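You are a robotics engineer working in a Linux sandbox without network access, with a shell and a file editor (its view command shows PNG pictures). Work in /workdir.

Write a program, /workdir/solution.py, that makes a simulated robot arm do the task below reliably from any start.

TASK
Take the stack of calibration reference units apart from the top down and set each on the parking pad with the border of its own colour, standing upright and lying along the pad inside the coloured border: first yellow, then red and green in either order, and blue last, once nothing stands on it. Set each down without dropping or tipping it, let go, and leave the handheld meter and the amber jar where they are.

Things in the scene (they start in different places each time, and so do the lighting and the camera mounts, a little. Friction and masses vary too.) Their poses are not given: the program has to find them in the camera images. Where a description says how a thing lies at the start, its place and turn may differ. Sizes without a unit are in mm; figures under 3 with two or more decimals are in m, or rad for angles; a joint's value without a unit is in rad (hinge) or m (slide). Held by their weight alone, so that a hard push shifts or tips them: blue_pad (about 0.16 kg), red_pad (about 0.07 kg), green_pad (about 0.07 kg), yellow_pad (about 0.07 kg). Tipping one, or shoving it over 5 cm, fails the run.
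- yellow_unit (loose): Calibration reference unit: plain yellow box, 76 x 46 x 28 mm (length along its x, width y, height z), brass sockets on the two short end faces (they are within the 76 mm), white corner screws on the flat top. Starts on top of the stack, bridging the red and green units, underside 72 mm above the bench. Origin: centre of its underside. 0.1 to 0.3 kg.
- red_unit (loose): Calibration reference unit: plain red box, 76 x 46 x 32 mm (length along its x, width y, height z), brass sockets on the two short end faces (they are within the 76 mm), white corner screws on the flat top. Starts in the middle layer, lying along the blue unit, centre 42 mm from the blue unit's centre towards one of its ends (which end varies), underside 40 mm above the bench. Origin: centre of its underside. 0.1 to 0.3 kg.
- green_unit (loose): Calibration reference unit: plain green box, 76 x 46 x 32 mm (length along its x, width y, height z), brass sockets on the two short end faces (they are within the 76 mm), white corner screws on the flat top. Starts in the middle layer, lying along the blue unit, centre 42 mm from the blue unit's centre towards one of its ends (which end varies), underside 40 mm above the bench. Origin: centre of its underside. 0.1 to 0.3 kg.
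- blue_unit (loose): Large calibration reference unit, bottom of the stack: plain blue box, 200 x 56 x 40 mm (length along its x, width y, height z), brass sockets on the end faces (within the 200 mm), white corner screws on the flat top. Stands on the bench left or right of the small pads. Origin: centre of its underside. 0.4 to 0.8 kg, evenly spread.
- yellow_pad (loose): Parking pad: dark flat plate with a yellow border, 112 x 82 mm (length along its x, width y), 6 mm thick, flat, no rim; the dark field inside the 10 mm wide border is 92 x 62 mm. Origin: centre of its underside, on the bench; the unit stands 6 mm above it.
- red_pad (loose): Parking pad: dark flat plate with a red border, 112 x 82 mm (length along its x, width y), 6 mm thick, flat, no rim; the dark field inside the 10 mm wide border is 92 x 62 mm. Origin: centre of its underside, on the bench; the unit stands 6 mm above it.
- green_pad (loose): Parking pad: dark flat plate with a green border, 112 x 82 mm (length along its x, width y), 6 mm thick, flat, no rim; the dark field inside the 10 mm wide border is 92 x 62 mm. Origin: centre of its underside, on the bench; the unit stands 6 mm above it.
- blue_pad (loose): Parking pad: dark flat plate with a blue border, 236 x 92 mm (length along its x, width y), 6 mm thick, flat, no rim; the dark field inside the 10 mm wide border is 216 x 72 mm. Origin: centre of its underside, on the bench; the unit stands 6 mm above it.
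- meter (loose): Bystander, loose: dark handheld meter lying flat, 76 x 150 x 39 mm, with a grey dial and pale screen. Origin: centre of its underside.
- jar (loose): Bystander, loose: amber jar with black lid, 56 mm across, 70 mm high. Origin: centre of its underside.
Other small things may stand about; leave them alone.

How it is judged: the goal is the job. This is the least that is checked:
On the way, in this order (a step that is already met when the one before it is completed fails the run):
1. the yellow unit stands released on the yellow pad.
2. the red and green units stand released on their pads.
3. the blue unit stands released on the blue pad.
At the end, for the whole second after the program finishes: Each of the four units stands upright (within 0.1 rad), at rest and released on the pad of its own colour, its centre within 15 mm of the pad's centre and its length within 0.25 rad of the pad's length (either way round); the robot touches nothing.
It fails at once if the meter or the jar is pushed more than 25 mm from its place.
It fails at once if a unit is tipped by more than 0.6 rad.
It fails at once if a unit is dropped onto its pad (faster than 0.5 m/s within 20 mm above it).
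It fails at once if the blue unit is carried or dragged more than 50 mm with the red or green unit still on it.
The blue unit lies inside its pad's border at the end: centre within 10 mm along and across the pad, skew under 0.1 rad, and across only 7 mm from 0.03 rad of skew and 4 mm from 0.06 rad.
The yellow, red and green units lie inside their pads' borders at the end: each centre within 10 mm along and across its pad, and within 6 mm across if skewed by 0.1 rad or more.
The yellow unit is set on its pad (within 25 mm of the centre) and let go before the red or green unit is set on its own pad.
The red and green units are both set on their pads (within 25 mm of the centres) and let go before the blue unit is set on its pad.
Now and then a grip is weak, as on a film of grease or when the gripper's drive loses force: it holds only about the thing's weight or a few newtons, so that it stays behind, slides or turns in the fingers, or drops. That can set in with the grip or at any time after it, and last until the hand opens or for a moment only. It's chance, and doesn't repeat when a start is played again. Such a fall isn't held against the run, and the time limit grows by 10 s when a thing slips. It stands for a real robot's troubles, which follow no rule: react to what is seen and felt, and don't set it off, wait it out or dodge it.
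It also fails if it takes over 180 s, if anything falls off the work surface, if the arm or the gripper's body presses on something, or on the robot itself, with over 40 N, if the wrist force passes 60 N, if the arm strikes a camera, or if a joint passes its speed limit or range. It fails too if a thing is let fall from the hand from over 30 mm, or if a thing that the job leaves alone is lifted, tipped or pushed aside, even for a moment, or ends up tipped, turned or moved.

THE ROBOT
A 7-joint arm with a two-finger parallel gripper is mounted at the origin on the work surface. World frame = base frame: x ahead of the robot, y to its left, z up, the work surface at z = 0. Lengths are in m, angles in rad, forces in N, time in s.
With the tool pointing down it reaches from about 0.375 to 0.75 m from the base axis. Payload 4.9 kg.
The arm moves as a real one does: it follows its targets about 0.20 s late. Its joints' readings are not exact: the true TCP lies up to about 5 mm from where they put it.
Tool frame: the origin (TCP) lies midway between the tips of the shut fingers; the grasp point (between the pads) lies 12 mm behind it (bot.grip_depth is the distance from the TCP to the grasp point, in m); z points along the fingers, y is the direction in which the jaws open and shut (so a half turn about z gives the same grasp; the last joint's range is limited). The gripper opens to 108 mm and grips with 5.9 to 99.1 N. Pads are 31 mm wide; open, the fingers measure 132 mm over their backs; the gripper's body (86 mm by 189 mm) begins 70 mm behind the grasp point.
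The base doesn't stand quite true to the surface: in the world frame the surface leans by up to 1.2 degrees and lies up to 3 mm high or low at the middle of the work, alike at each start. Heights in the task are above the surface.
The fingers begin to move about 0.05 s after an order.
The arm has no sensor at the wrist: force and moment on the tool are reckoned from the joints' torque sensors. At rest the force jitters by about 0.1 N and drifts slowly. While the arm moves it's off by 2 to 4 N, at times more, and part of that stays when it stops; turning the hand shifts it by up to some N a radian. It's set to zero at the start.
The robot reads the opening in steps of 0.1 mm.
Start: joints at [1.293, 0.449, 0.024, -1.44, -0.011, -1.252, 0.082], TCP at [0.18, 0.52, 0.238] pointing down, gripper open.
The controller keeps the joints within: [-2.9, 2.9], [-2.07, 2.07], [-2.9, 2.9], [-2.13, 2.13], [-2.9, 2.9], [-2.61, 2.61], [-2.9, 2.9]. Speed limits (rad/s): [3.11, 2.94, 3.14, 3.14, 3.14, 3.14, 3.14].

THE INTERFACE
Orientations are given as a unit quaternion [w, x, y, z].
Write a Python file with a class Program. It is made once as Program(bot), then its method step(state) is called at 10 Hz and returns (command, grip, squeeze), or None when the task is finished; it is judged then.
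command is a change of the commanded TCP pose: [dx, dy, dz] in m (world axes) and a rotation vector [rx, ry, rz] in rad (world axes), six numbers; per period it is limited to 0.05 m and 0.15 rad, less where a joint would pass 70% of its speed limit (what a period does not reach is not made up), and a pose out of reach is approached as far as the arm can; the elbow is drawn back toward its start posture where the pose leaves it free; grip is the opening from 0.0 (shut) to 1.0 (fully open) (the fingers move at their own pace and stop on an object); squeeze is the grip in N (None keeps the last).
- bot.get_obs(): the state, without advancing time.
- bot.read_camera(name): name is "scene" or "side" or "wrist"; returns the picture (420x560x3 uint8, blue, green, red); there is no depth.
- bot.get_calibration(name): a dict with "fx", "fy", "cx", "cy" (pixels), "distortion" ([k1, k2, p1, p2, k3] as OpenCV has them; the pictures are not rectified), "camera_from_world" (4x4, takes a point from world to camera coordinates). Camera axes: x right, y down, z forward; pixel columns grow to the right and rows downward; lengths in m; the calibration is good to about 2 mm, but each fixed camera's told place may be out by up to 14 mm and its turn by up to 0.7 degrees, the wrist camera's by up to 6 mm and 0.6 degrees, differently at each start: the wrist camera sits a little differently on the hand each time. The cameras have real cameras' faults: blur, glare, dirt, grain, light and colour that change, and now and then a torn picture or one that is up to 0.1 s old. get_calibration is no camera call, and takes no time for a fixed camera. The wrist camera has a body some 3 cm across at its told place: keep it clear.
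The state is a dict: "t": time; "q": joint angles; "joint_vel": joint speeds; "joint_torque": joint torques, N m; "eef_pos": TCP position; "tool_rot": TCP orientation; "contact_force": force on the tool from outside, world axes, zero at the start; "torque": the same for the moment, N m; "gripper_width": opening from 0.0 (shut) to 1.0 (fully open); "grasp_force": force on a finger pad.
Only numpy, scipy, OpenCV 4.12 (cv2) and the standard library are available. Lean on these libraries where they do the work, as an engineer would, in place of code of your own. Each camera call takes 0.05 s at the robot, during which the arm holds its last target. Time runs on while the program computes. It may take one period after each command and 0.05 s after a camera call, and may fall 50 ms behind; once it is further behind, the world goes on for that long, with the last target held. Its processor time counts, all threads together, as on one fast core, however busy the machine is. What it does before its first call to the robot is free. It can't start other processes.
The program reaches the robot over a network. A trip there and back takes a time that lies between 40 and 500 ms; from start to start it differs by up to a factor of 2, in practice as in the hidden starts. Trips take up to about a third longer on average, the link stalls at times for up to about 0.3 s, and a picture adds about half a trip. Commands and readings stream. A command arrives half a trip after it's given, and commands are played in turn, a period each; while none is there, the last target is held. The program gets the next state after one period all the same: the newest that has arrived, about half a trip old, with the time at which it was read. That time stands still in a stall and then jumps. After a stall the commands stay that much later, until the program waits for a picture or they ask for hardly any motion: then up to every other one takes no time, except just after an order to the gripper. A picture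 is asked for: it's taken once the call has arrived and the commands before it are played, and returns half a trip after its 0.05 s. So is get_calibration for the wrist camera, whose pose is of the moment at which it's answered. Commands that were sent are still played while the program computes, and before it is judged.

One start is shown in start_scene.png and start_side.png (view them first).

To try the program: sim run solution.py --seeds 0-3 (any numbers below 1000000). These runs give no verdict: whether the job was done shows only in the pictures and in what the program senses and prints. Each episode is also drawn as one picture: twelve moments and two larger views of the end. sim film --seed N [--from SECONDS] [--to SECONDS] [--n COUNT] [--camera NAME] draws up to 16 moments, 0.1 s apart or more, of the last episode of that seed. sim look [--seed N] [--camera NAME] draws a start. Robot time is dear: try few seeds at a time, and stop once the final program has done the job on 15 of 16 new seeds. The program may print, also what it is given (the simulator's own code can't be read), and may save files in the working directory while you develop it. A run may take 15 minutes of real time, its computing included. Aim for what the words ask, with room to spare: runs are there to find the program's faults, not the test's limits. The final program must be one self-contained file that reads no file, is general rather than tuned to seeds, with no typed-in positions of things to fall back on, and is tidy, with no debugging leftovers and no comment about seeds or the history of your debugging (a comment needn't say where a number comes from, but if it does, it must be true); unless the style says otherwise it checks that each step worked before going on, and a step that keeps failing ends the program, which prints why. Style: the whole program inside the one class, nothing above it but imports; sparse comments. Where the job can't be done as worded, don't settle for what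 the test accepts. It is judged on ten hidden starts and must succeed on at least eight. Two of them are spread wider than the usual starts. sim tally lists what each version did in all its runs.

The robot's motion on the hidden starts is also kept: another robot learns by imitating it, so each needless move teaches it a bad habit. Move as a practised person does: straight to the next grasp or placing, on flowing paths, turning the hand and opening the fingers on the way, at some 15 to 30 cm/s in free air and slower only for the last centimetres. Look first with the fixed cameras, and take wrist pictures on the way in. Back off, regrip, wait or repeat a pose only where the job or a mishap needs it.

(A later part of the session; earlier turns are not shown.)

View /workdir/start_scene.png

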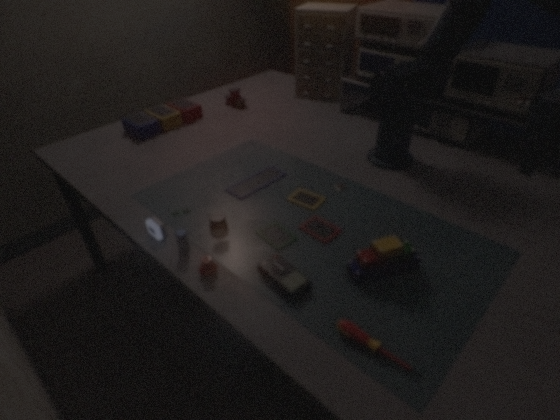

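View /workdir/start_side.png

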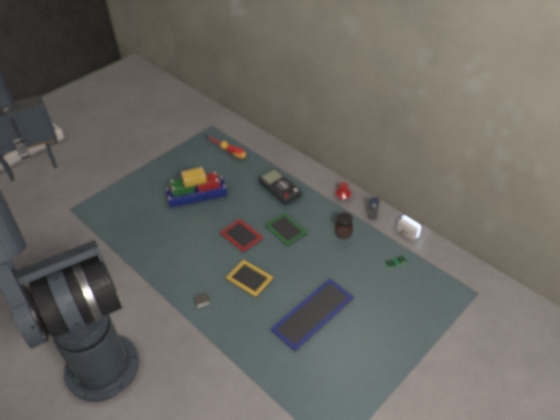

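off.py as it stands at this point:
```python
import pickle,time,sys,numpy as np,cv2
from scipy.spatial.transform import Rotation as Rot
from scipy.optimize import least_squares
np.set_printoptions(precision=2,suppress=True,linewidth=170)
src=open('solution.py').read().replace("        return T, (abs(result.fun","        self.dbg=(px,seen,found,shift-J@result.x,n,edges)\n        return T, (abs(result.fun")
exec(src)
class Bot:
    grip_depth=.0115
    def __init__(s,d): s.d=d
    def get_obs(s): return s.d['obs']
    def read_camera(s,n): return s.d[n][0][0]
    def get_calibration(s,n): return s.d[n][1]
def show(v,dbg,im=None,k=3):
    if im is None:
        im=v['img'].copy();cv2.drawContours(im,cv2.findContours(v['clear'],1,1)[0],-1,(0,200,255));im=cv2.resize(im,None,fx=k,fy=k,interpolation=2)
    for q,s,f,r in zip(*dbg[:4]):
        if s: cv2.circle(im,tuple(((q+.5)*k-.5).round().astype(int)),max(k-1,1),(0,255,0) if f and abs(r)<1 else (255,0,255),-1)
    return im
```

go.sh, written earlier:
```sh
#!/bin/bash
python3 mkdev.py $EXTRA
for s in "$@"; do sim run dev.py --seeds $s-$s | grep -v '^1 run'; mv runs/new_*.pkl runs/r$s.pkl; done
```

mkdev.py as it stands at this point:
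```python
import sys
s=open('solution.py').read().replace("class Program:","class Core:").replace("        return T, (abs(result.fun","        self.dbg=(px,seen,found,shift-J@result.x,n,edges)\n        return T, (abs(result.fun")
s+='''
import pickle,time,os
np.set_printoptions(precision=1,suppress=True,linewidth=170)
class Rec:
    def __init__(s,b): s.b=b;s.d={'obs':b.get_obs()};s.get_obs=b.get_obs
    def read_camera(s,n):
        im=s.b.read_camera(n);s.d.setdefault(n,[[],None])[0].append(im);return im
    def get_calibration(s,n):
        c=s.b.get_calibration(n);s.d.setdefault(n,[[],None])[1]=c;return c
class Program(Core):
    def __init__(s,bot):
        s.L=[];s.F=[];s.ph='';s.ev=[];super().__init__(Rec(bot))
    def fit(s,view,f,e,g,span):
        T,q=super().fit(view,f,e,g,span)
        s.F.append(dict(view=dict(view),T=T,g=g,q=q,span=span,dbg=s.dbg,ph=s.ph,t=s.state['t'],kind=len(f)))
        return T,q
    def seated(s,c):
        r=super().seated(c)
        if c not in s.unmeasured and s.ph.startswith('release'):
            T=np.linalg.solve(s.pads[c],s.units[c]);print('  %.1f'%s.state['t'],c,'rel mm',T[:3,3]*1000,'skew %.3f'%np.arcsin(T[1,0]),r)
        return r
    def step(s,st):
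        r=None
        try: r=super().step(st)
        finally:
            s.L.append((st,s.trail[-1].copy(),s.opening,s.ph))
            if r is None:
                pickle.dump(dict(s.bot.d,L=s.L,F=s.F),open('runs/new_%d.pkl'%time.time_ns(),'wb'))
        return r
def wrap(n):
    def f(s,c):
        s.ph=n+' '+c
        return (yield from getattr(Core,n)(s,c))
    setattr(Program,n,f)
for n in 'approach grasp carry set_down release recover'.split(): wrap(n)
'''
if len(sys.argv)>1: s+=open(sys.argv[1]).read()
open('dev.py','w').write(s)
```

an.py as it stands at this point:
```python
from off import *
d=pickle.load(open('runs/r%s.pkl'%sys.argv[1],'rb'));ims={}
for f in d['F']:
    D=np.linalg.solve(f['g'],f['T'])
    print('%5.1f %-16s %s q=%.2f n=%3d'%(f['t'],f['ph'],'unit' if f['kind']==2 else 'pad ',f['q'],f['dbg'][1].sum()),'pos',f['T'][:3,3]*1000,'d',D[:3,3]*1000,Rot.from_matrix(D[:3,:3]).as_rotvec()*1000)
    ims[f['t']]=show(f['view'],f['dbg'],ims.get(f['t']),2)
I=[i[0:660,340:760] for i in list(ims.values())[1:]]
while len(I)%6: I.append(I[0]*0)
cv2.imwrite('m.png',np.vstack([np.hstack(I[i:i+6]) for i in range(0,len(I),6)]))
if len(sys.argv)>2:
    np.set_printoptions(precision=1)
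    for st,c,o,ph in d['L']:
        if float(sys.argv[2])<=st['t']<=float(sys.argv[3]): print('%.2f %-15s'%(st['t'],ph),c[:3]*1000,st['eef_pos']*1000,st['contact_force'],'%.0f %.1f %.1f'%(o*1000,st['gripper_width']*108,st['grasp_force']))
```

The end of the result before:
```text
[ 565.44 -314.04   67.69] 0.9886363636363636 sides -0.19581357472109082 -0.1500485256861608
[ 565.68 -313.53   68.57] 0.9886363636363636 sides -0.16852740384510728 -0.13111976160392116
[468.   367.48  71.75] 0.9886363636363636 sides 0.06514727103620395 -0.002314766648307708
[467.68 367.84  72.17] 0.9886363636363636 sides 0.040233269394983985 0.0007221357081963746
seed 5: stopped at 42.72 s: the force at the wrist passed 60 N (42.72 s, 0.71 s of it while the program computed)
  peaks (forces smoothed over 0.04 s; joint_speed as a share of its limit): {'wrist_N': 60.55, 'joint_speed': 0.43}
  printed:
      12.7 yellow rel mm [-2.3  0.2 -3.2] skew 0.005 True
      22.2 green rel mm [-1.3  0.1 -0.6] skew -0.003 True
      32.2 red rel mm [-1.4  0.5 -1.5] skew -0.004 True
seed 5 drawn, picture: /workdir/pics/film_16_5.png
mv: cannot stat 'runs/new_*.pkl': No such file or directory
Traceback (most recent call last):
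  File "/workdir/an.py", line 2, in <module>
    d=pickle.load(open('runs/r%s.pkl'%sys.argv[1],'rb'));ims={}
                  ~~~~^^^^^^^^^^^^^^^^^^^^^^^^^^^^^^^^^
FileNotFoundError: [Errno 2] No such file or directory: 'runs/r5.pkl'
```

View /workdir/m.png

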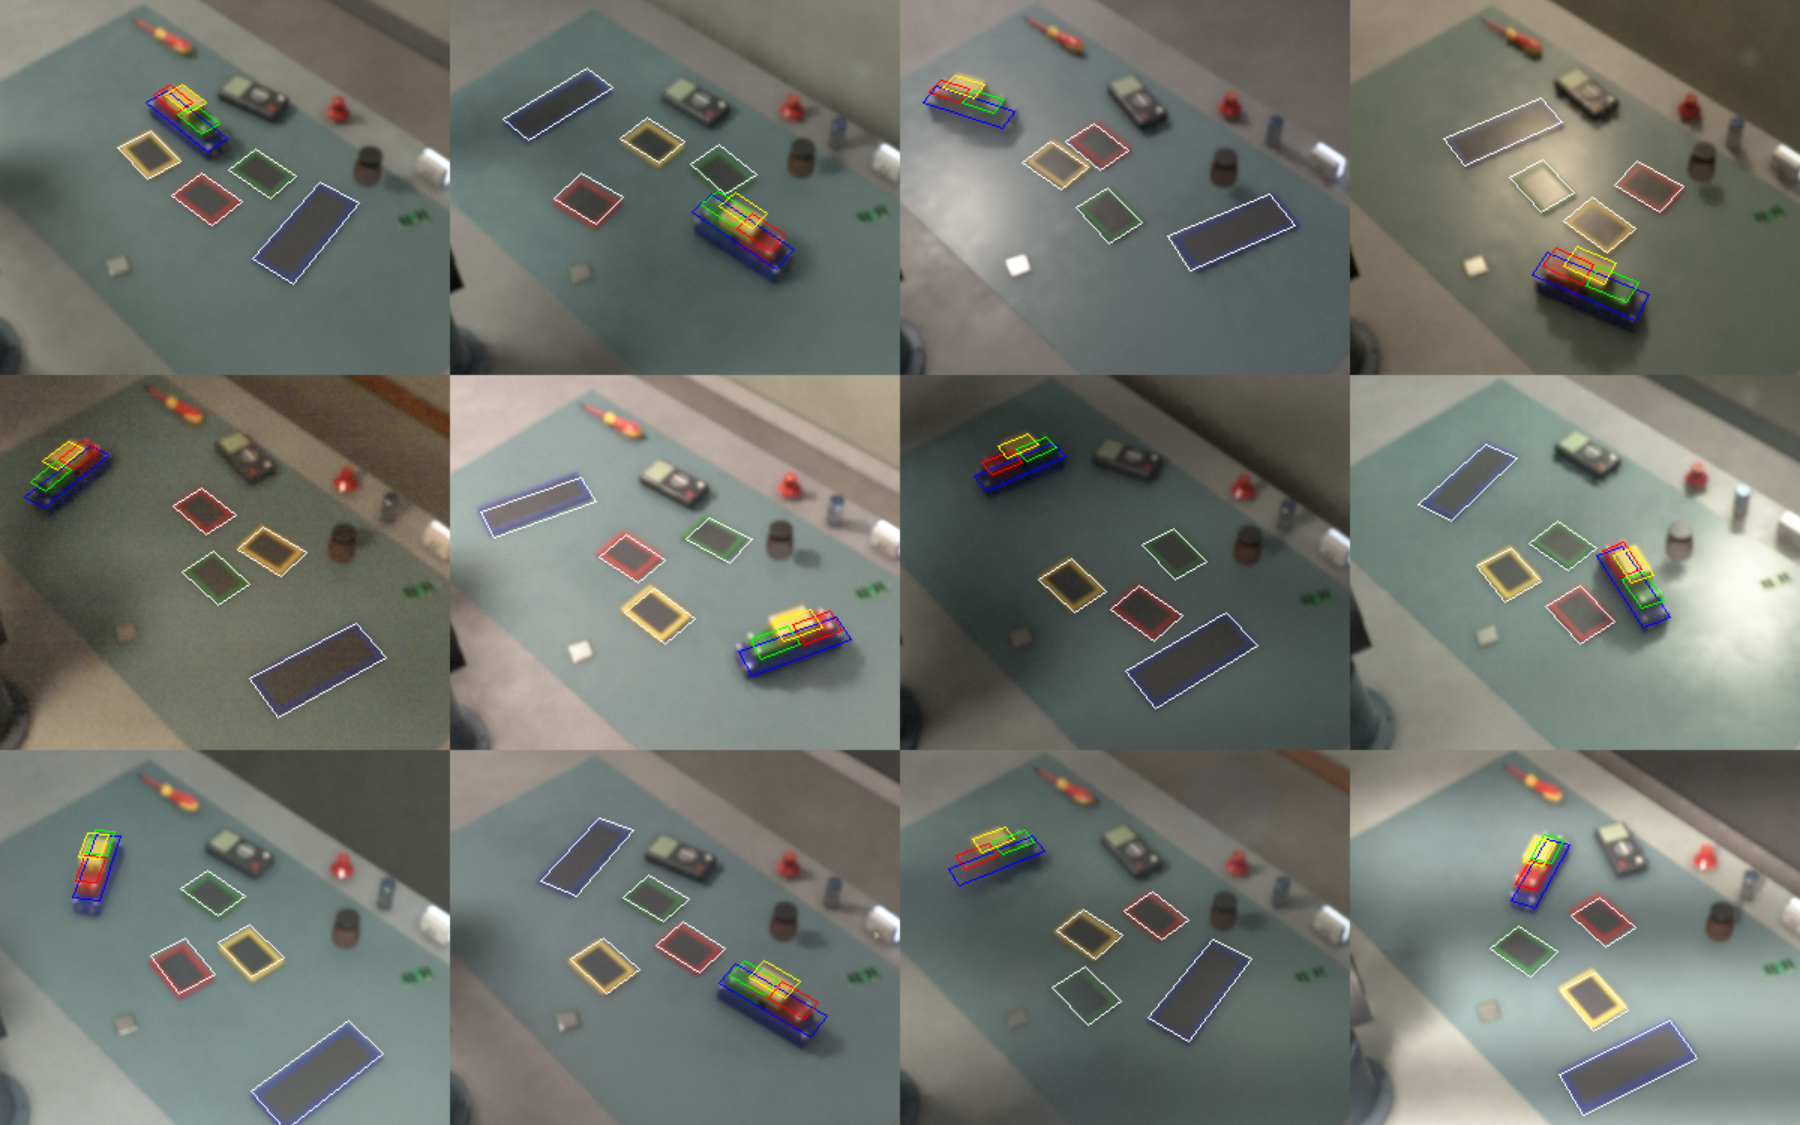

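```bash
cd /workdir; python3 - <<'E'
s=open('mkdev.py').read()
s=s.replace("s.L=[];s.F=[];","s.out=open('runs/new_%d.pkl'%time.time_ns(),'wb');s.F=[];s.first=True;")
a=s.index("            s.L.append");b=s.index("        return r\ndef wrap")
s=s[:a]+"""            pickle.dump(((st,s.trail[-1].copy(),s.opening,s.ph),s.F,s.bot.d if s.first else None),s.out);s.out.flush();s.F=[];s.first=False
"""+s[b:]
open('mkdev.py','w').write(s)
open('off.py','a').write('''
def load(n):
    f=open('runs/r%s.pkl'%n,'rb');d={'L':[],'F':[]}
    try:
        while 1:
            l,F,x=pickle.load(f);d['L'].append(l);d['F']+=F;d.update(x or {})
    except Exception: return d
''')
E
sed -i "s/^d=pickle.load(open('runs\/r%s.pkl'%sys.argv\[1\],'rb'))/d=load(sys.argv[1])/" an.py; ./go.sh 5; python3 an.py 5 6 14;  python3 an.py 5 40 50 | tail -40
```

View /workdir/m.png

```text
seed 5: stopped at 42.35 s: the force at the wrist passed 60 N (42.35 s, 0.68 s of it while the program computed)
  peaks (forces smoothed over 0.04 s; joint_speed as a share of its limit): {'wrist_N': 60.23, 'joint_speed': 0.43}
  printed:
      12.6 yellow rel mm [-1.9  0.5 -1.9] skew -0.001 True
      22.0 green rel mm [-1.   0.1 -0.6] skew -0.003 True
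      31.9 red rel mm [-1.4  0.5 -1.5] skew -0.002 True
seed 5 drawn, picture: /workdir/pics/film_17_5.png
  0.0                  pad  q=0.95 n= 82 pos [3.41 1.71 0.77] d [3.41 1.71 0.77] [ 0.04 -0.02  0.34]
  6.3 approach yellow  unit q=1.00 n= 88 pos [ 566.44 -314.02   68.31] d [ 0.   -0.   -3.69] [  0.01  -0.01 -19.11]
 10.6 carry yellow     unit q=0.73 n= 22 pos [462.56 -62.04  34.66] d [ 1.9  -0.5   1.12] [  0.07 -98.26  -1.44]
 10.6 carry yellow     pad  q=1.00 n= 59 pos [465.46 -66.02   5.53] d [ 6.84  2.3  -0.47] [ 0.    0.01 -9.22]
 12.6 release yellow   unit q=0.97 n= 36 pos [465.95 -64.55   4.48] d [-1.47  0.48 -1.04] [ 0.02 -0.   -1.41]
 12.6 release yellow   pad  q=1.00 n= 58 pos [465.42 -66.41   6.37] d [ 0.4  -0.04  0.84] [-0.  -0.  -0.1]
 15.3 approach green   unit q=1.00 n= 88 pos [ 526.32 -297.16   32.58] d [-1.51 -1.04 -7.42] [  0.01   0.02 -24.29]
 20.0 carry green      unit q=0.73 n= 22 pos [691.51 -17.57  41.35] d [ 2.04 -0.32  5.21] [  0.13 -47.06   0.16]
 20.0 carry green      pad  q=1.00 n= 58 pos [689.41 -15.75   6.93] d [-0.07 -2.17  0.93] [  0.     0.   -11.35]
 22.0 release green    unit q=1.00 n= 33 pos [696.47 -14.92   7.38] d [-0.08  7.11  0.45] [ 0.02 -0.01  3.33]
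 22.0 release green    pad  q=1.00 n= 65 pos [696.49 -15.92   7.99] d [0.92 7.02 1.06] [ 0.02 -0.01  6.12]
 24.9 approach red     unit q=1.00 n= 88 pos [ 602.55 -330.88   34.38] d [-2.15 -0.59 -5.62] [  0.01   0.   -22.49]
 29.9 carry red        unit q=0.80 n= 24 pos [531.37  78.36  40.31] d [ 2.83 -0.42  3.97] [  0.11 -54.01  -0.74]
 29.9 carry red        pad  q=1.00 n= 52 pos [535.37  81.16   6.46] d [0.48 3.76 0.46] [ 0.    0.   -6.33]
 31.9 release red      unit q=1.00 n= 32 pos [535.43  82.21   5.54] d [-1.05  0.11 -0.93] [ 0.03 -0.   -3.21]
 31.9 release red      pad  q=1.00 n= 59 pos [535.02  80.79   7.  ] d [ 0.35 -0.37  0.53] [ 0.    0.01 -1.32]
 35.0 approach blue    unit q=0.98 n= 52 pos [ 567.59 -314.09   -4.83] d [ 1.07  0.41 -4.83] [ -0.    -0.05 -21.68]
 41.1 carry blue       unit q=0.79 n= 38 pos [494.84 347.27  64.02] d [-6.13 -0.57 21.77] [  0.23 161.84  -1.27]
 41.1 carry blue       pad  q=0.93 n= 28 pos [500.71 349.04   9.5 ] d [-0.53  2.58  3.5 ] [-0.    0.    2.06]
6.41 grasp yellow    [ 565.5 -317.   135.7] [ 565.2 -317.9  141. ] [ 3.1 -1.7 -0. ] 74 73.9 0.0
6.51 grasp yellow    [ 565.7 -316.4  127.4] [ 565.2 -318.2  140.8] [ 3.8 -0.9  0.2] 74 73.9 0.0
6.61 grasp yellow    [ 565.9 -315.5  116.2] [ 565.2 -318.2  140.7] [ 3.6 -1.2 -0. ] 74 73.9 0.0
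6.71 grasp yellow    [ 566.2 -314.8  104.5] [ 565.1 -318.4  140.5] [ 4.4 -1.8  0.5] 74 73.9 0.0
6.81 grasp yellow    [ 566.4 -314.3   94.1] [ 565.  -318.2  139.1] [ 4.2 -2.3  1.6] 74 73.9 0.0
6.91 grasp yellow    [ 566.4 -314.1   85.5] [ 565.3 -318.   136.3] [ 3.3 -2.   0. ] 74 73.9 0.0
7.01 grasp yellow    [ 566.4 -314.    79.8] [ 565.7 -317.8  131.4] [ 1.6 -1.5 -0.3] 74 73.9 0.0
7.11 grasp yellow    [ 566.4 -314.    77. ] [ 565.9 -317.2  122.4] [ 4.  -2.3  0.1] 74 73.9 0.0
7.21 grasp yellow    [ 566.4 -314.    76.3] [ 565.8 -316.3  111.2] [ 2.5 -3.   0.4] 74 73.9 0.0
7.31 grasp yellow    [ 566.4 -314.    76.3] [ 565.8 -315.5  100.2] [ 1.5 -2.5 -1.2] 0 73.9 0.0
7.41 grasp yellow    [ 566.4 -314.    76.3] [ 565.9 -315.2   90.8] [ 3.5 -2.5 -0.8] 0 73.9 0.0
7.51 grasp yellow    [ 566.4 -314.    76.3] [ 565.9 -315.    83.8] [ 3.6 -0.7 -0.5] 0 73.9 0.0
7.61 grasp yellow    [ 566.4 -314.    76.3] [ 566.  -315.    79.4] [ 3.  -2.2 -0.7] 0 73.9 0.0
7.71 grasp yellow    [ 566.4 -314.    76.3] [ 566.1 -315.    77.3] [ 2.4 -3.2 -0.4] 0 68.7 0.0
7.81 grasp yellow    [ 566.4 -314.    76.3] [ 566.  -315.    75.9] [ 2.1 -2.1 -0.9] 0 56.4 0.0
7.91 grasp yellow    [ 566.4 -314.    76.3] [ 566.  -314.9   75.4] [ 2.  -2.7 -0.6] 0 46.2 19.9
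8.01 carry yellow    [ 566.4 -314.    77.8] [ 566.  -314.9   75.4] [ 2.3 -2.3 -2.7] 0 46.2 19.9
8.11 carry yellow    [ 566.2 -313.5   83.5] [ 566.  -314.9   75.5] [ 2.2 -1.8 -2.5] 0 46.2 19.9
8.21 carry yellow    [ 564.7 -309.6   93. ] [ 566.1 -314.9   75.7] [ 1.9 -2.  -2.3] 0 46.2 19.9
8.31 carry yellow    [ 560.3 -299.   102. ] [ 566.1 -315.    75.7] [ 2.  -1.9 -2.5] 0 46.2 19.9
8.41 carry yellow    [ 552.8 -280.4  106.9] [ 566.1 -314.9   75.9] [ 2.6 -1.8 -2.7] 0 46.2 19.9
8.51 carry yellow    [ 543.2 -256.7  108. ] [ 566.3 -315.    76.9] [ 3.2 -1.8 -2.7] 0 46.2 19.9
8.61 carry yellow    [ 532.9 -231.4  108. ] [ 565.8 -314.3   80.5] [ 3.2 -2.9 -2.3] 0 46.2 19.9
8.71 carry yellow    [ 522.7 -206.1  108. ] [ 564.6 -312.1   87.3] [ 4.5 -3.3 -2.5] 0 46.2 19.9
8.81 carry yellow    [ 512.4 -180.8  108. ] [ 561.7 -305.1   95.5] [ 3.8 -4.4 -1.3] 0 46.2 19.9
8.91 carry yellow    [ 502.2 -155.5  108. ] [ 556.  -291.3  102.1] [ 3.1 -5.2 -3.2] 0 46.2 19.9
9.01 carry yellow    [ 492.  -130.2  108. ] [ 548.5 -271.6  105.9] [ 2.2 -4.1 -1.5] 0 46.2 19.9
9.10 carry yellow    [ 481.9 -105.4  107.7] [ 540.3 -250.1  107.4] [ 2.3 -2.7 -1.6] 0 46.2 19.9
9.20 carry yellow    [473.  -83.4 105.3] [ 530.6 -225.3  108.1] [ 4.3 -2.3 -1.8] 0 46.2 19.9
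9.31 carry yellow    [466.8 -68.1  98.1] [ 519.8 -198.   108.3] [ 3.3 -4.7 -1.1] 0 46.2 19.9
9.41 carry yellow    [463.8 -60.9  85.4] [ 509.6 -172.7  108.4] [ 4.  -3.7 -2.9] 0 46.2 19.9
9.51 carry yellow    [463.1 -59.2  70.3] [ 499.4 -147.5  108.4] [ 2.6 -3.9 -1.6] 0 46.2 19.9
9.61 carry yellow    [463.1 -59.2  57. ] [ 489.4 -122.5  108.1] [ 4.1 -2.8  0.6] 0 46.2 19.9
9.71 carry yellow    [463.1 -59.2  47.3] [480.2 -99.5 106.5] [ 3.4 -2.7 -0.1] 0 46.2 19.9
9.81 carry yellow    [463.1 -59.2  41.4] [472.9 -80.9 101.7] [ 1.8 -0.4 -1.4] 0 46.2 19.9
9.91 carry yellow    [463.1 -59.2  38.7] [468.3 -68.8  93.1] [ 2.7 -3.5 -1.2] 0 46.2 19.9
10.01 carry yellow    [463.1 -59.2  38. ] [465.6 -63.4  80.9] [ 3.4 -4.1 -1.6] 0 46.2 19.9
10.11 set_down yellow [463.2 -60.3  37.5] [464.2 -60.9  67.5] [ 4. -3. -3.] 0 46.2 19.9
10.72 set_down yellow [463.5 -60.9  34.9] [463.1 -60.2  38.2] [ 3.1 -3.1 -2. ] 0 46.2 19.9
10.82 set_down yellow [464.2 -62.   29.8] [463.1 -60.1  37.9] [ 2.8 -2.7 -1.2] 0 46.2 19.9
10.92 set_down yellow [465.  -63.3  23.6] [463.  -60.1  37.8] [ 2.5 -3.  -0.8] 0 46.2 19.9
11.02 set_down yellow [465.6 -64.3  18.2] [463.  -60.1  37.6] [ 2.5 -3.2 -1. ] 0 46.2 19.9
11.12 set_down yellow [465.9 -64.7  14.6] [462.9 -60.1  36.8] [ 2.9 -3.1 -1.7] 0 46.2 19.9
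11.22 set_down yellow [466.  -64.8  12.6] [463.2 -60.4  35.1] [ 3.7 -4.1 -1.4] 0 46.2 19.9
11.32 set_down yellow [466.  -64.8  11.8] [463.9 -61.1  31.7] [ 4.4 -3.4 -1.9] 0 46.2 19.9
11.42 set_down yellow [466.  -64.8  11.6] [464.  -62.5  26.4] [ 3.3 -1.9 -2.1] 0 46.2 19.9
11.52 set_down yellow [466.  -64.8  11.6] [464.1 -64.   20.9] [ 2.9 -4.4 -2.6] 0 46.2 19.9
11.62 set_down yellow [466.  -64.8  11.6] [464.5 -65.1  16.6] [ 3.  -3.2 -1.3] 0 46.2 19.9
11.72 set_down yellow [466.  -64.8  11.6] [465.3 -65.4  13.8] [ 1.8 -3.9 -1.1] 0 46.2 19.9
11.82 set_down yellow [466.  -64.8  11.6] [466.2 -65.   12.4] [ 0.2 -4.3 -1.8] 0 46.2 19.9
11.92 release yellow  [466.  -64.8  11.6] [466.2 -64.4  11.6] [ 0.7 -4.4  0.9] 68 46.2 19.9
12.02 release yellow  [466.  -64.8  11.6] [466.2 -64.4  11.2] [ 0.9 -2.8  7.1] 68 46.1 20.0
12.12 approach green  [465.7 -64.6  12.3] [466.2 -64.3  11. ] [ 1.2 -3.2  6.9] 68 46.1 20.0
12.72 approach green  [465.7 -64.6  18.4] [465.8 -64.8  10.9] [ 1.  -4.7  0. ] 68 67.9 0.0
12.82 approach green  [465.7 -64.6  30.6] [465.8 -64.8  10.9] [ 0.7 -4.6  0. ] 68 67.9 0.0
12.93 approach green  [465.7 -64.6  47.3] [465.8 -64.8  10.9] [ 0.9 -4.5  0.1] 68 67.9 0.0
13.03 approach green  [465.8 -64.8  65.4] [465.8 -64.8  11.1] [ 0.8 -4.4 -0.4] 68 67.9 0.0
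13.12 approach green  [466.5 -67.3  82. ] [465.8 -64.9  12.1] [ 1.1 -5.5 -1.5] 68 67.9 0.0
13.22 approach green  [468.7 -75.6  94.8] [464.7 -64.6  15.9] [ 2.4 -4.8 -1. ] 68 67.9 0.0
13.32 approach green  [472.9 -91.2 102.9] [464.9 -64.5  24.7] [ 4.6 -4.6 -1.5] 68 67.9 0.0
13.43 approach green  [ 478.4 -111.9  107.5] [465.6 -64.8  38.6] [ 1.7 -5.5 -1.3] 74 67.9 0.0
13.53 approach green  [ 484.5 -134.3  111.1] [466.2 -65.1  55.1] [ 2.8 -4.3 -1.8] 74 67.9 0.0
13.62 approach green  [ 490.5 -156.7  114.7] [467.  -66.6  71.7] [ 3.  -4.7  0.2] 74 67.9 0.0
13.72 approach green  [ 496.5 -179.1  118.2] [468.8 -72.3  86.4] [ 2.4 -4.2 -0.5] 74 67.9 0.0
13.82 approach green  [ 502.5 -201.4  121.8] [472.  -83.3  97.4] [ 2.5 -2.  -0.5] 74 72.1 0.0
13.93 approach green  [ 508.5 -223.8  125.4] [476.7 -99.9 104.8] [ 1.8 -2.9  1.4] 74 73.8 0.0
  0.0                  pad  q=0.95 n= 82 pos [3.41 1.71 0.77] d [3.41 1.71 0.77] [ 0.04 -0.02  0.34]
  6.3 approach yellow  unit q=1.00 n= 88 pos [ 566.44 -314.02   68.31] d [ 0.   -0.   -3.69] [  0.01  -0.01 -19.11]
 10.6 carry yellow     unit q=0.73 n= 22 pos [462.56 -62.04  34.66] d [ 1.9  -0.5   1.12] [  0.07 -98.26  -1.44]
 10.6 carry yellow     pad  q=1.00 n= 59 pos [465.46 -66.02   5.53] d [ 6.84  2.3  -0.47] [ 0.    0.01 -9.22]
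 12.6 release yellow   unit q=0.97 n= 36 pos [465.95 -64.55   4.48] d [-1.47  0.48 -1.04] [ 0.02 -0.   -1.41]
 12.6 release yellow   pad  q=1.00 n= 58 pos [465.42 -66.41   6.37] d [ 0.4  -0.04  0.84] [-0.  -0.  -0.1]
 15.3 approach green   unit q=1.00 n= 88 pos [ 526.32 -297.16   32.58] d [-1.51 -1.04 -7.42] [  0.01   0.02 -24.29]
 20.0 carry green      unit q=0.73 n= 22 pos [691.51 -17.57  41.35] d [ 2.04 -0.32  5.21] [  0.13 -47.06   0.16]
 20.0 carry green      pad  q=1.00 n= 58 pos [689.41 -15.75   6.93] d [-0.07 -2.17  0.93] [  0.     0.   -11.35]
 22.0 release green    unit q=1.00 n= 33 pos [696.47 -14.92   7.38] d [-0.08  7.11  0.45] [ 0.02 -0.01  3.33]
 22.0 release green    pad  q=1.00 n= 65 pos [696.49 -15.92   7.99] d [0.92 7.02 1.06] [ 0.02 -0.01  6.12]
 24.9 approach red     unit q=1.00 n= 88 pos [ 602.55 -330.88   34.38] d [-2.15 -0.59 -5.62] [  0.01   0.   -22.49]
 29.9 carry red        unit q=0.80 n= 24 pos [531.37  78.36  40.31] d [ 2.83 -0.42  3.97] [  0.11 -54.01  -0.74]
 29.9 carry red        pad  q=1.00 n= 52 pos [535.37  81.16   6.46] d [0.48 3.76 0.46] [ 0.    0.   -6.33]
 31.9 release red      unit q=1.00 n= 32 pos [535.43  82.21   5.54] d [-1.05  0.11 -0.93] [ 0.03 -0.   -3.21]
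 31.9 release red      pad  q=1.00 n= 59 pos [535.02  80.79   7.  ] d [ 0.35 -0.37  0.53] [ 0.    0.01 -1.32]
 35.0 approach blue    unit q=0.98 n= 52 pos [ 567.59 -314.09   -4.83] d [ 1.07  0.41 -4.83] [ -0.    -0.05 -21.68]
 41.1 carry blue       unit q=0.79 n= 38 pos [494.84 347.27  64.02] d [-6.13 -0.57 21.77] [  0.23 161.84  -1.27]
 41.1 carry blue       pad  q=0.93 n= 28 pos [500.71 349.04   9.5 ] d [-0.53  2.58  3.5 ] [-0.    0.    2.06]
40.00 carry blue      [500.4 345.8  81.5] [511.5 236.2 111.6] [ 3.3 -2.  -5.2] 0 56.1 35.0
40.10 carry blue      [500.4 346.4  68.7] [508.6 264.2 111.6] [ 3.7 -3.3 -5.1] 0 56.1 35.0
40.20 carry blue      [500.4 346.4  59.2] [505.8 291.2 110.7] [ 2.  -2.3 -6. ] 0 56.1 35.0
40.30 carry blue      [500.4 346.4  53.4] [503.2 314.8 107.4] [ 2.7 -0.1 -4.9] 0 56.1 35.0
40.40 carry blue      [500.4 346.4  50.7] [501.1 331.1 100. ] [ 1.8 -1.5 -3.6] 0 56.1 35.0
40.50 carry blue      [500.4 346.4  50. ] [500.1 340.2  88.4] [ 3.7 -1.2 -6. ] 0 56.1 35.0
40.60 set_down blue   [500.9 345.8  49.2] [500.4 344.1  76.2] [ 4.2 -1.3 -5.1] 0 56.1 35.0
41.21 set_down blue   [501.4 345.9  46.6] [500.7 346.2  50. ] [ 4.1 -2.4 -2.8] 0 56.1 35.0
41.31 set_down blue   [502.3 346.   41.2] [500.6 346.2  49.8] [ 4.4 -2.2 -3. ] 0 56.1 35.0
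41.41 set_down blue   [503.5 346.2  33.9] [500.6 346.2  49.6] [ 4.1 -2.2 -2.8] 0 56.1 35.0
41.51 set_down blue   [504.8 346.5  25.9] [500.5 346.2  49.5] [ 4.3 -2.3 -2.9] 0 56.1 35.0
41.61 set_down blue   [506.1 346.7  18.1] [500.7 346.3  48.9] [ 4.5 -2.  -3.6] 0 56.1 35.0
41.71 set_down blue   [507.2 346.9  11. ] [501.  346.5  47. ] [ 3.5 -2.4 -3.6] 0 56.1 35.0
41.81 set_down blue   [507.9 347.    5.5] [501.9 346.3  43.1] [ 3.1 -2.8 -3.2] 0 56.1 35.0
41.91 set_down blue   [508.2 347.    1.9] [502.7 346.5  37. ] [ 2.2 -1.4 -5.1] 0 56.1 35.0
42.01 set_down blue   [508.3 347.1  -0.1] [503.5 346.7  29.7] [ 4.  -1.5 -3.9] 0 56.1 35.0
42.11 set_down blue   [508.3 347.1  -0.9] [504.5 347.   22.2] [ 2.7 -3.   1.2] 0 56.1 35.0
42.21 set_down blue   [508.3 347.1  -1.1] [506.  347.3  15.5] [ 3.5 -2.6  2.2] 0 56.1 35.0
```

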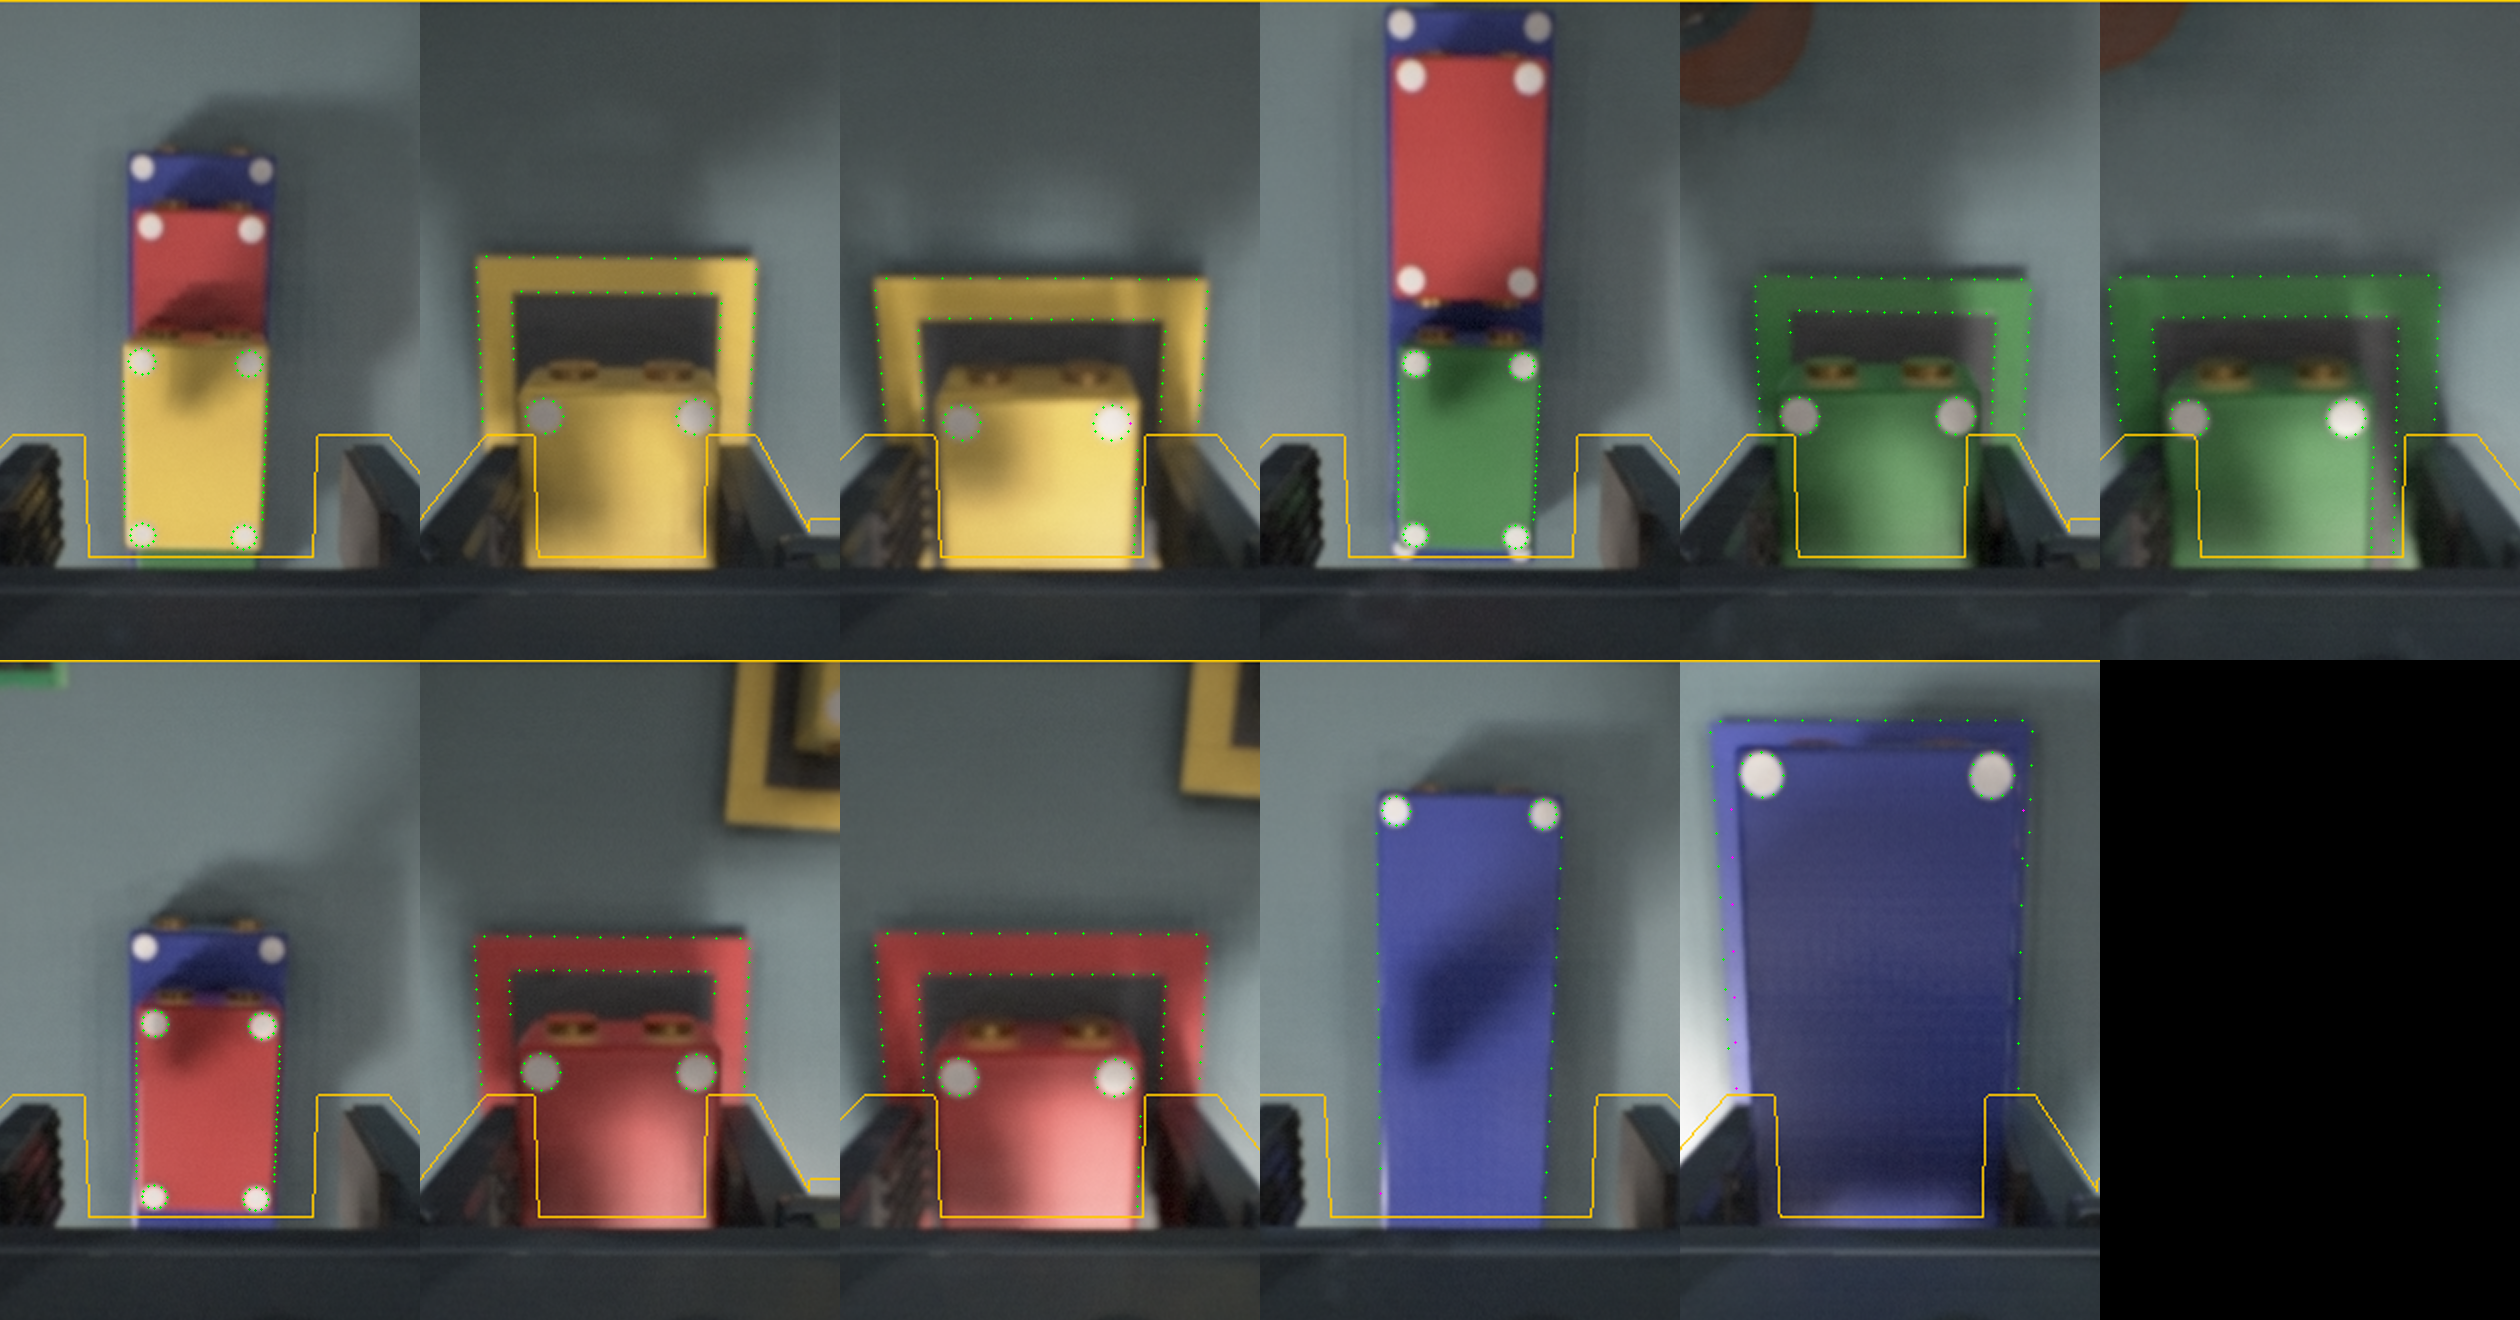

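```bash
cd /workdir; python3 an.py 5 19.5 22.8 | tail -30; cat > tz.py <<'E'
from off import *
for sd in sys.argv[1:]:
  d=load(sd);p=Program(Bot(d))
  for f in d['F']:
    v=f['view'];c=f['ph'].split()[-1] if f['ph'] else ''
    if f['kind']==2:
        g=f['g'].copy();g[:3,3]=f['T'][:3,3] if 'carry' not in f['ph'] else g[:3,3]
        if 'carry' not in f['ph']: g=f['T']
        e=p.unit_edges(v,c,g);w=v['img'].min(2).astype('f4')
        T,q=p.fit(v,[w,w],e[e[:,9]==1],g,(.008,.004,.012,.001,.001,.03));r=p.dbg[3];e=p.dbg[5];s=''
        for i in range(0,48,12):
            if p.dbg[2][i:i+12].sum()>9: k=np.arange(i,i+12)[p.dbg[2][i:i+12]];s+=str(np.linalg.lstsq(np.c_[e[k,3:5],np.ones(len(k))],r[k],rcond=None)[0])
        print('%-16s'%f['ph'],T[:3,3]*1000,'was %.1f'%(f['T'][2,3]*1000),'in tool',np.linalg.solve(v['tool'],T)[:3,3]*1000,s)
    elif c:
        T,q=p.fit(v,[p.tint(v,c)],p.pad_edges(c),f['T'],(.008,.008,.02,.001,.001,.03));print('   pad',T[:3,3]*1000)
E
python3 tz.py 5
```

```text
 24.9 approach red     unit q=1.00 n= 88 pos [ 602.55 -330.88   34.38] d [-2.15 -0.59 -5.62] [  0.01   0.   -22.49]
 29.9 carry red        unit q=0.80 n= 24 pos [531.37  78.36  40.31] d [ 2.83 -0.42  3.97] [  0.11 -54.01  -0.74]
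 29.9 carry red        pad  q=1.00 n= 52 pos [535.37  81.16   6.46] d [0.48 3.76 0.46] [ 0.    0.   -6.33]
 31.9 release red      unit q=1.00 n= 32 pos [535.43  82.21   5.54] d [-1.05  0.11 -0.93] [ 0.03 -0.   -3.21]
 31.9 release red      pad  q=1.00 n= 59 pos [535.02  80.79   7.  ] d [ 0.35 -0.37  0.53] [ 0.    0.01 -1.32]
 35.0 approach blue    unit q=0.98 n= 52 pos [ 567.59 -314.09   -4.83] d [ 1.07  0.41 -4.83] [ -0.    -0.05 -21.68]
 41.1 carry blue       unit q=0.79 n= 38 pos [494.84 347.27  64.02] d [-6.13 -0.57 21.77] [  0.23 161.84  -1.27]
 41.1 carry blue       pad  q=0.93 n= 28 pos [500.71 349.04   9.5 ] d [-0.53  2.58  3.5 ] [-0.    0.    2.06]
19.58 set_down green  [691.5 -15.5  41.3] [691.5 -15.9  69.3] [ 4.  -2.8 -0.8] 0 46.2 19.9
20.20 set_down green  [691.3 -15.3  38.7] [691.6 -15.5  41.9] [ 2.5 -3.7 -1.5] 0 46.2 19.9
20.30 set_down green  [690.9 -15.   33.7] [691.6 -15.5  41.6] [ 2.2 -4.  -1.5] 0 46.2 19.9
20.40 set_down green  [690.4 -14.6  27.1] [691.5 -15.4  41.4] [ 2.  -4.1 -1.6] 0 46.2 19.9
20.50 set_down green  [690.  -14.2  20.6] [691.5 -15.4  41.2] [ 2.5 -4.1 -1.6] 0 46.2 19.9
20.60 set_down green  [689.7 -14.   15.8] [691.5 -15.3  40.6] [ 2.9 -4.5 -1.1] 0 46.2 19.9
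20.70 set_down green  [689.6 -13.9  12.6] [691.4 -15.   38.9] [ 2.7 -4.9 -0.5] 0 46.2 19.9
20.80 set_down green  [689.5 -13.9  10.8] [691.2 -14.9  35.1] [ 1.4 -4.3 -0.9] 0 46.2 19.9
20.90 set_down green  [689.5 -13.9  10. ] [690.6 -15.   29.5] [ 2.3 -3.9 -1. ] 0 46.2 19.9
21.00 set_down green  [689.5 -13.9   9.8] [690.  -14.8  23.2] [ 2.5 -4.4 -1.5] 0 46.2 19.9
21.10 set_down green  [689.5 -13.9   9.8] [689.5 -14.6  17.8] [ 4.  -3.9 -1.8] 0 46.2 19.9
21.20 set_down green  [689.5 -13.9   9.8] [689.3 -14.2  14. ] [ 3.4 -5.5 -0.9] 0 46.2 19.9
21.30 release green   [689.5 -13.9   9.8] [689.3 -13.7  11.5] [ 3.3 -4.2  3.8] 68 46.2 19.9
21.40 release green   [689.5 -13.9   9.8] [689.9 -13.6  11. ] [ 2.5 -2.8  9.3] 68 46.1 20.0
21.50 approach red    [690.3 -14.1  11.9] [690.1 -13.5  10.6] [ 2.  -2.4 15.1] 68 46.1 21.4
22.11 approach red    [690.3 -14.1  17.8] [690.3 -14.1  10.5] [ 0.6 -3.5 15.9] 68 67.9 7.8
22.21 approach red    [690.3 -14.1  29.5] [690.3 -14.1  10.5] [ 0.6 -3.4 15.8] 68 67.9 7.8
22.31 approach red    [690.3 -14.1  45.7] [690.3 -14.1  10.5] [ 0.7 -3.4 15.8] 68 67.9 7.8
22.41 approach red    [690.3 -14.1  63.3] [690.3 -14.1  10.5] [ 1.5 -3.6 13.1] 68 67.9 6.4
22.51 approach red    [689.8 -16.1  79.8] [690.2 -14.   10.8] [ 4.2 -3.7  0.7] 68 67.9 0.2
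22.61 approach red    [687.6 -24.3  92.8] [688.8 -13.4  13.2] [ 2.2 -2.7 -0.8] 68 67.9 0.1
22.71 approach red    [683.  -41.1 101.2] [688.1 -13.3  21.3] [ 3.2 -3.9 -2.5] 68 67.9 0.0
approach yellow  [ 566.49 -314.21   68.77] was 68.3 in tool [-0.32 -3.32 75.4 ] [ 0.19 -0.3  -0.18][-0.06 -0.23 -0.12][ 0.02  0.41 -0.09][-0.14  0.23 -0.31]
carry yellow     [462.57 -59.11  37.26] was 34.7 in tool [-1.03  0.49  4.29] [ 0.   -0.21 -0.31][ 0.08  0.17 -0.32]
   pad [465.46 -66.02   5.51]
release yellow   [465.63 -64.98   5.73] was 4.5 in tool [0.87 0.09 4.98] [ 0.05 -0.09 -0.03][-0.06  0.11 -0.25]
   pad [465.42 -66.43   6.44]
approach green   [ 526.87 -297.45   34.98] was 32.6 in tool [-1.29  0.79 81.39] [ 0.45 -0.12 -0.1 ][-0.16 -0.5   0.03][ 0.16  0.27 -0.12][-0.18  0.42 -0.  ]
carry green      [691.27 -16.04  42.66] was 41.3 in tool [0.49 0.38 2.48] [ 0.06 -0.15 -0.23][-0.01  0.16 -0.22]
   pad [689.42 -15.75   6.96]
release green    [696.16 -15.35   8.79] was 7.4 in tool [ 1.91 -5.69  1.61] [ 0.05 -0.05 -0.04]
   pad [696.49 -15.93   8.05]
approach red     [ 602.85 -331.09   35.69] was 34.4 in tool [-0.81  0.62 78.67] [ 0.31 -0.23  0.17][-0.19 -0.43  0.06][ 0.08  0.29 -0.11][-0.16  0.35 -0.04]
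carry red        [531.26  80.15  41.74] was 40.3 in tool [1.04 0.44 3.6 ] [ 0.01 -0.17 -0.23][ 0.01  0.17 -0.22]
   pad [535.39  81.16   6.42]
release red      [535.07  81.84   6.67] was 5.5 in tool [2.21 0.28 2.84] [ 0.06 -0.06 -0.07][-0.06  0.06 -0.11]
   pad [535.02  80.78   7.04]
approach blue    [ 567.14 -314.17   -1.22] was -4.8 in tool [ 0.56  0.07 85.72] [ 0.03 -0.06  0.  ][-0.03  0.06 -0.11]
carry blue       [499.99 345.79  47.97] was 64.0 in tool [-0.78  0.29  5.28] [-0.02 -0.11 -0.12][ 0.    0.14 -0.31]
   pad [500.69 349.03   9.63]
```

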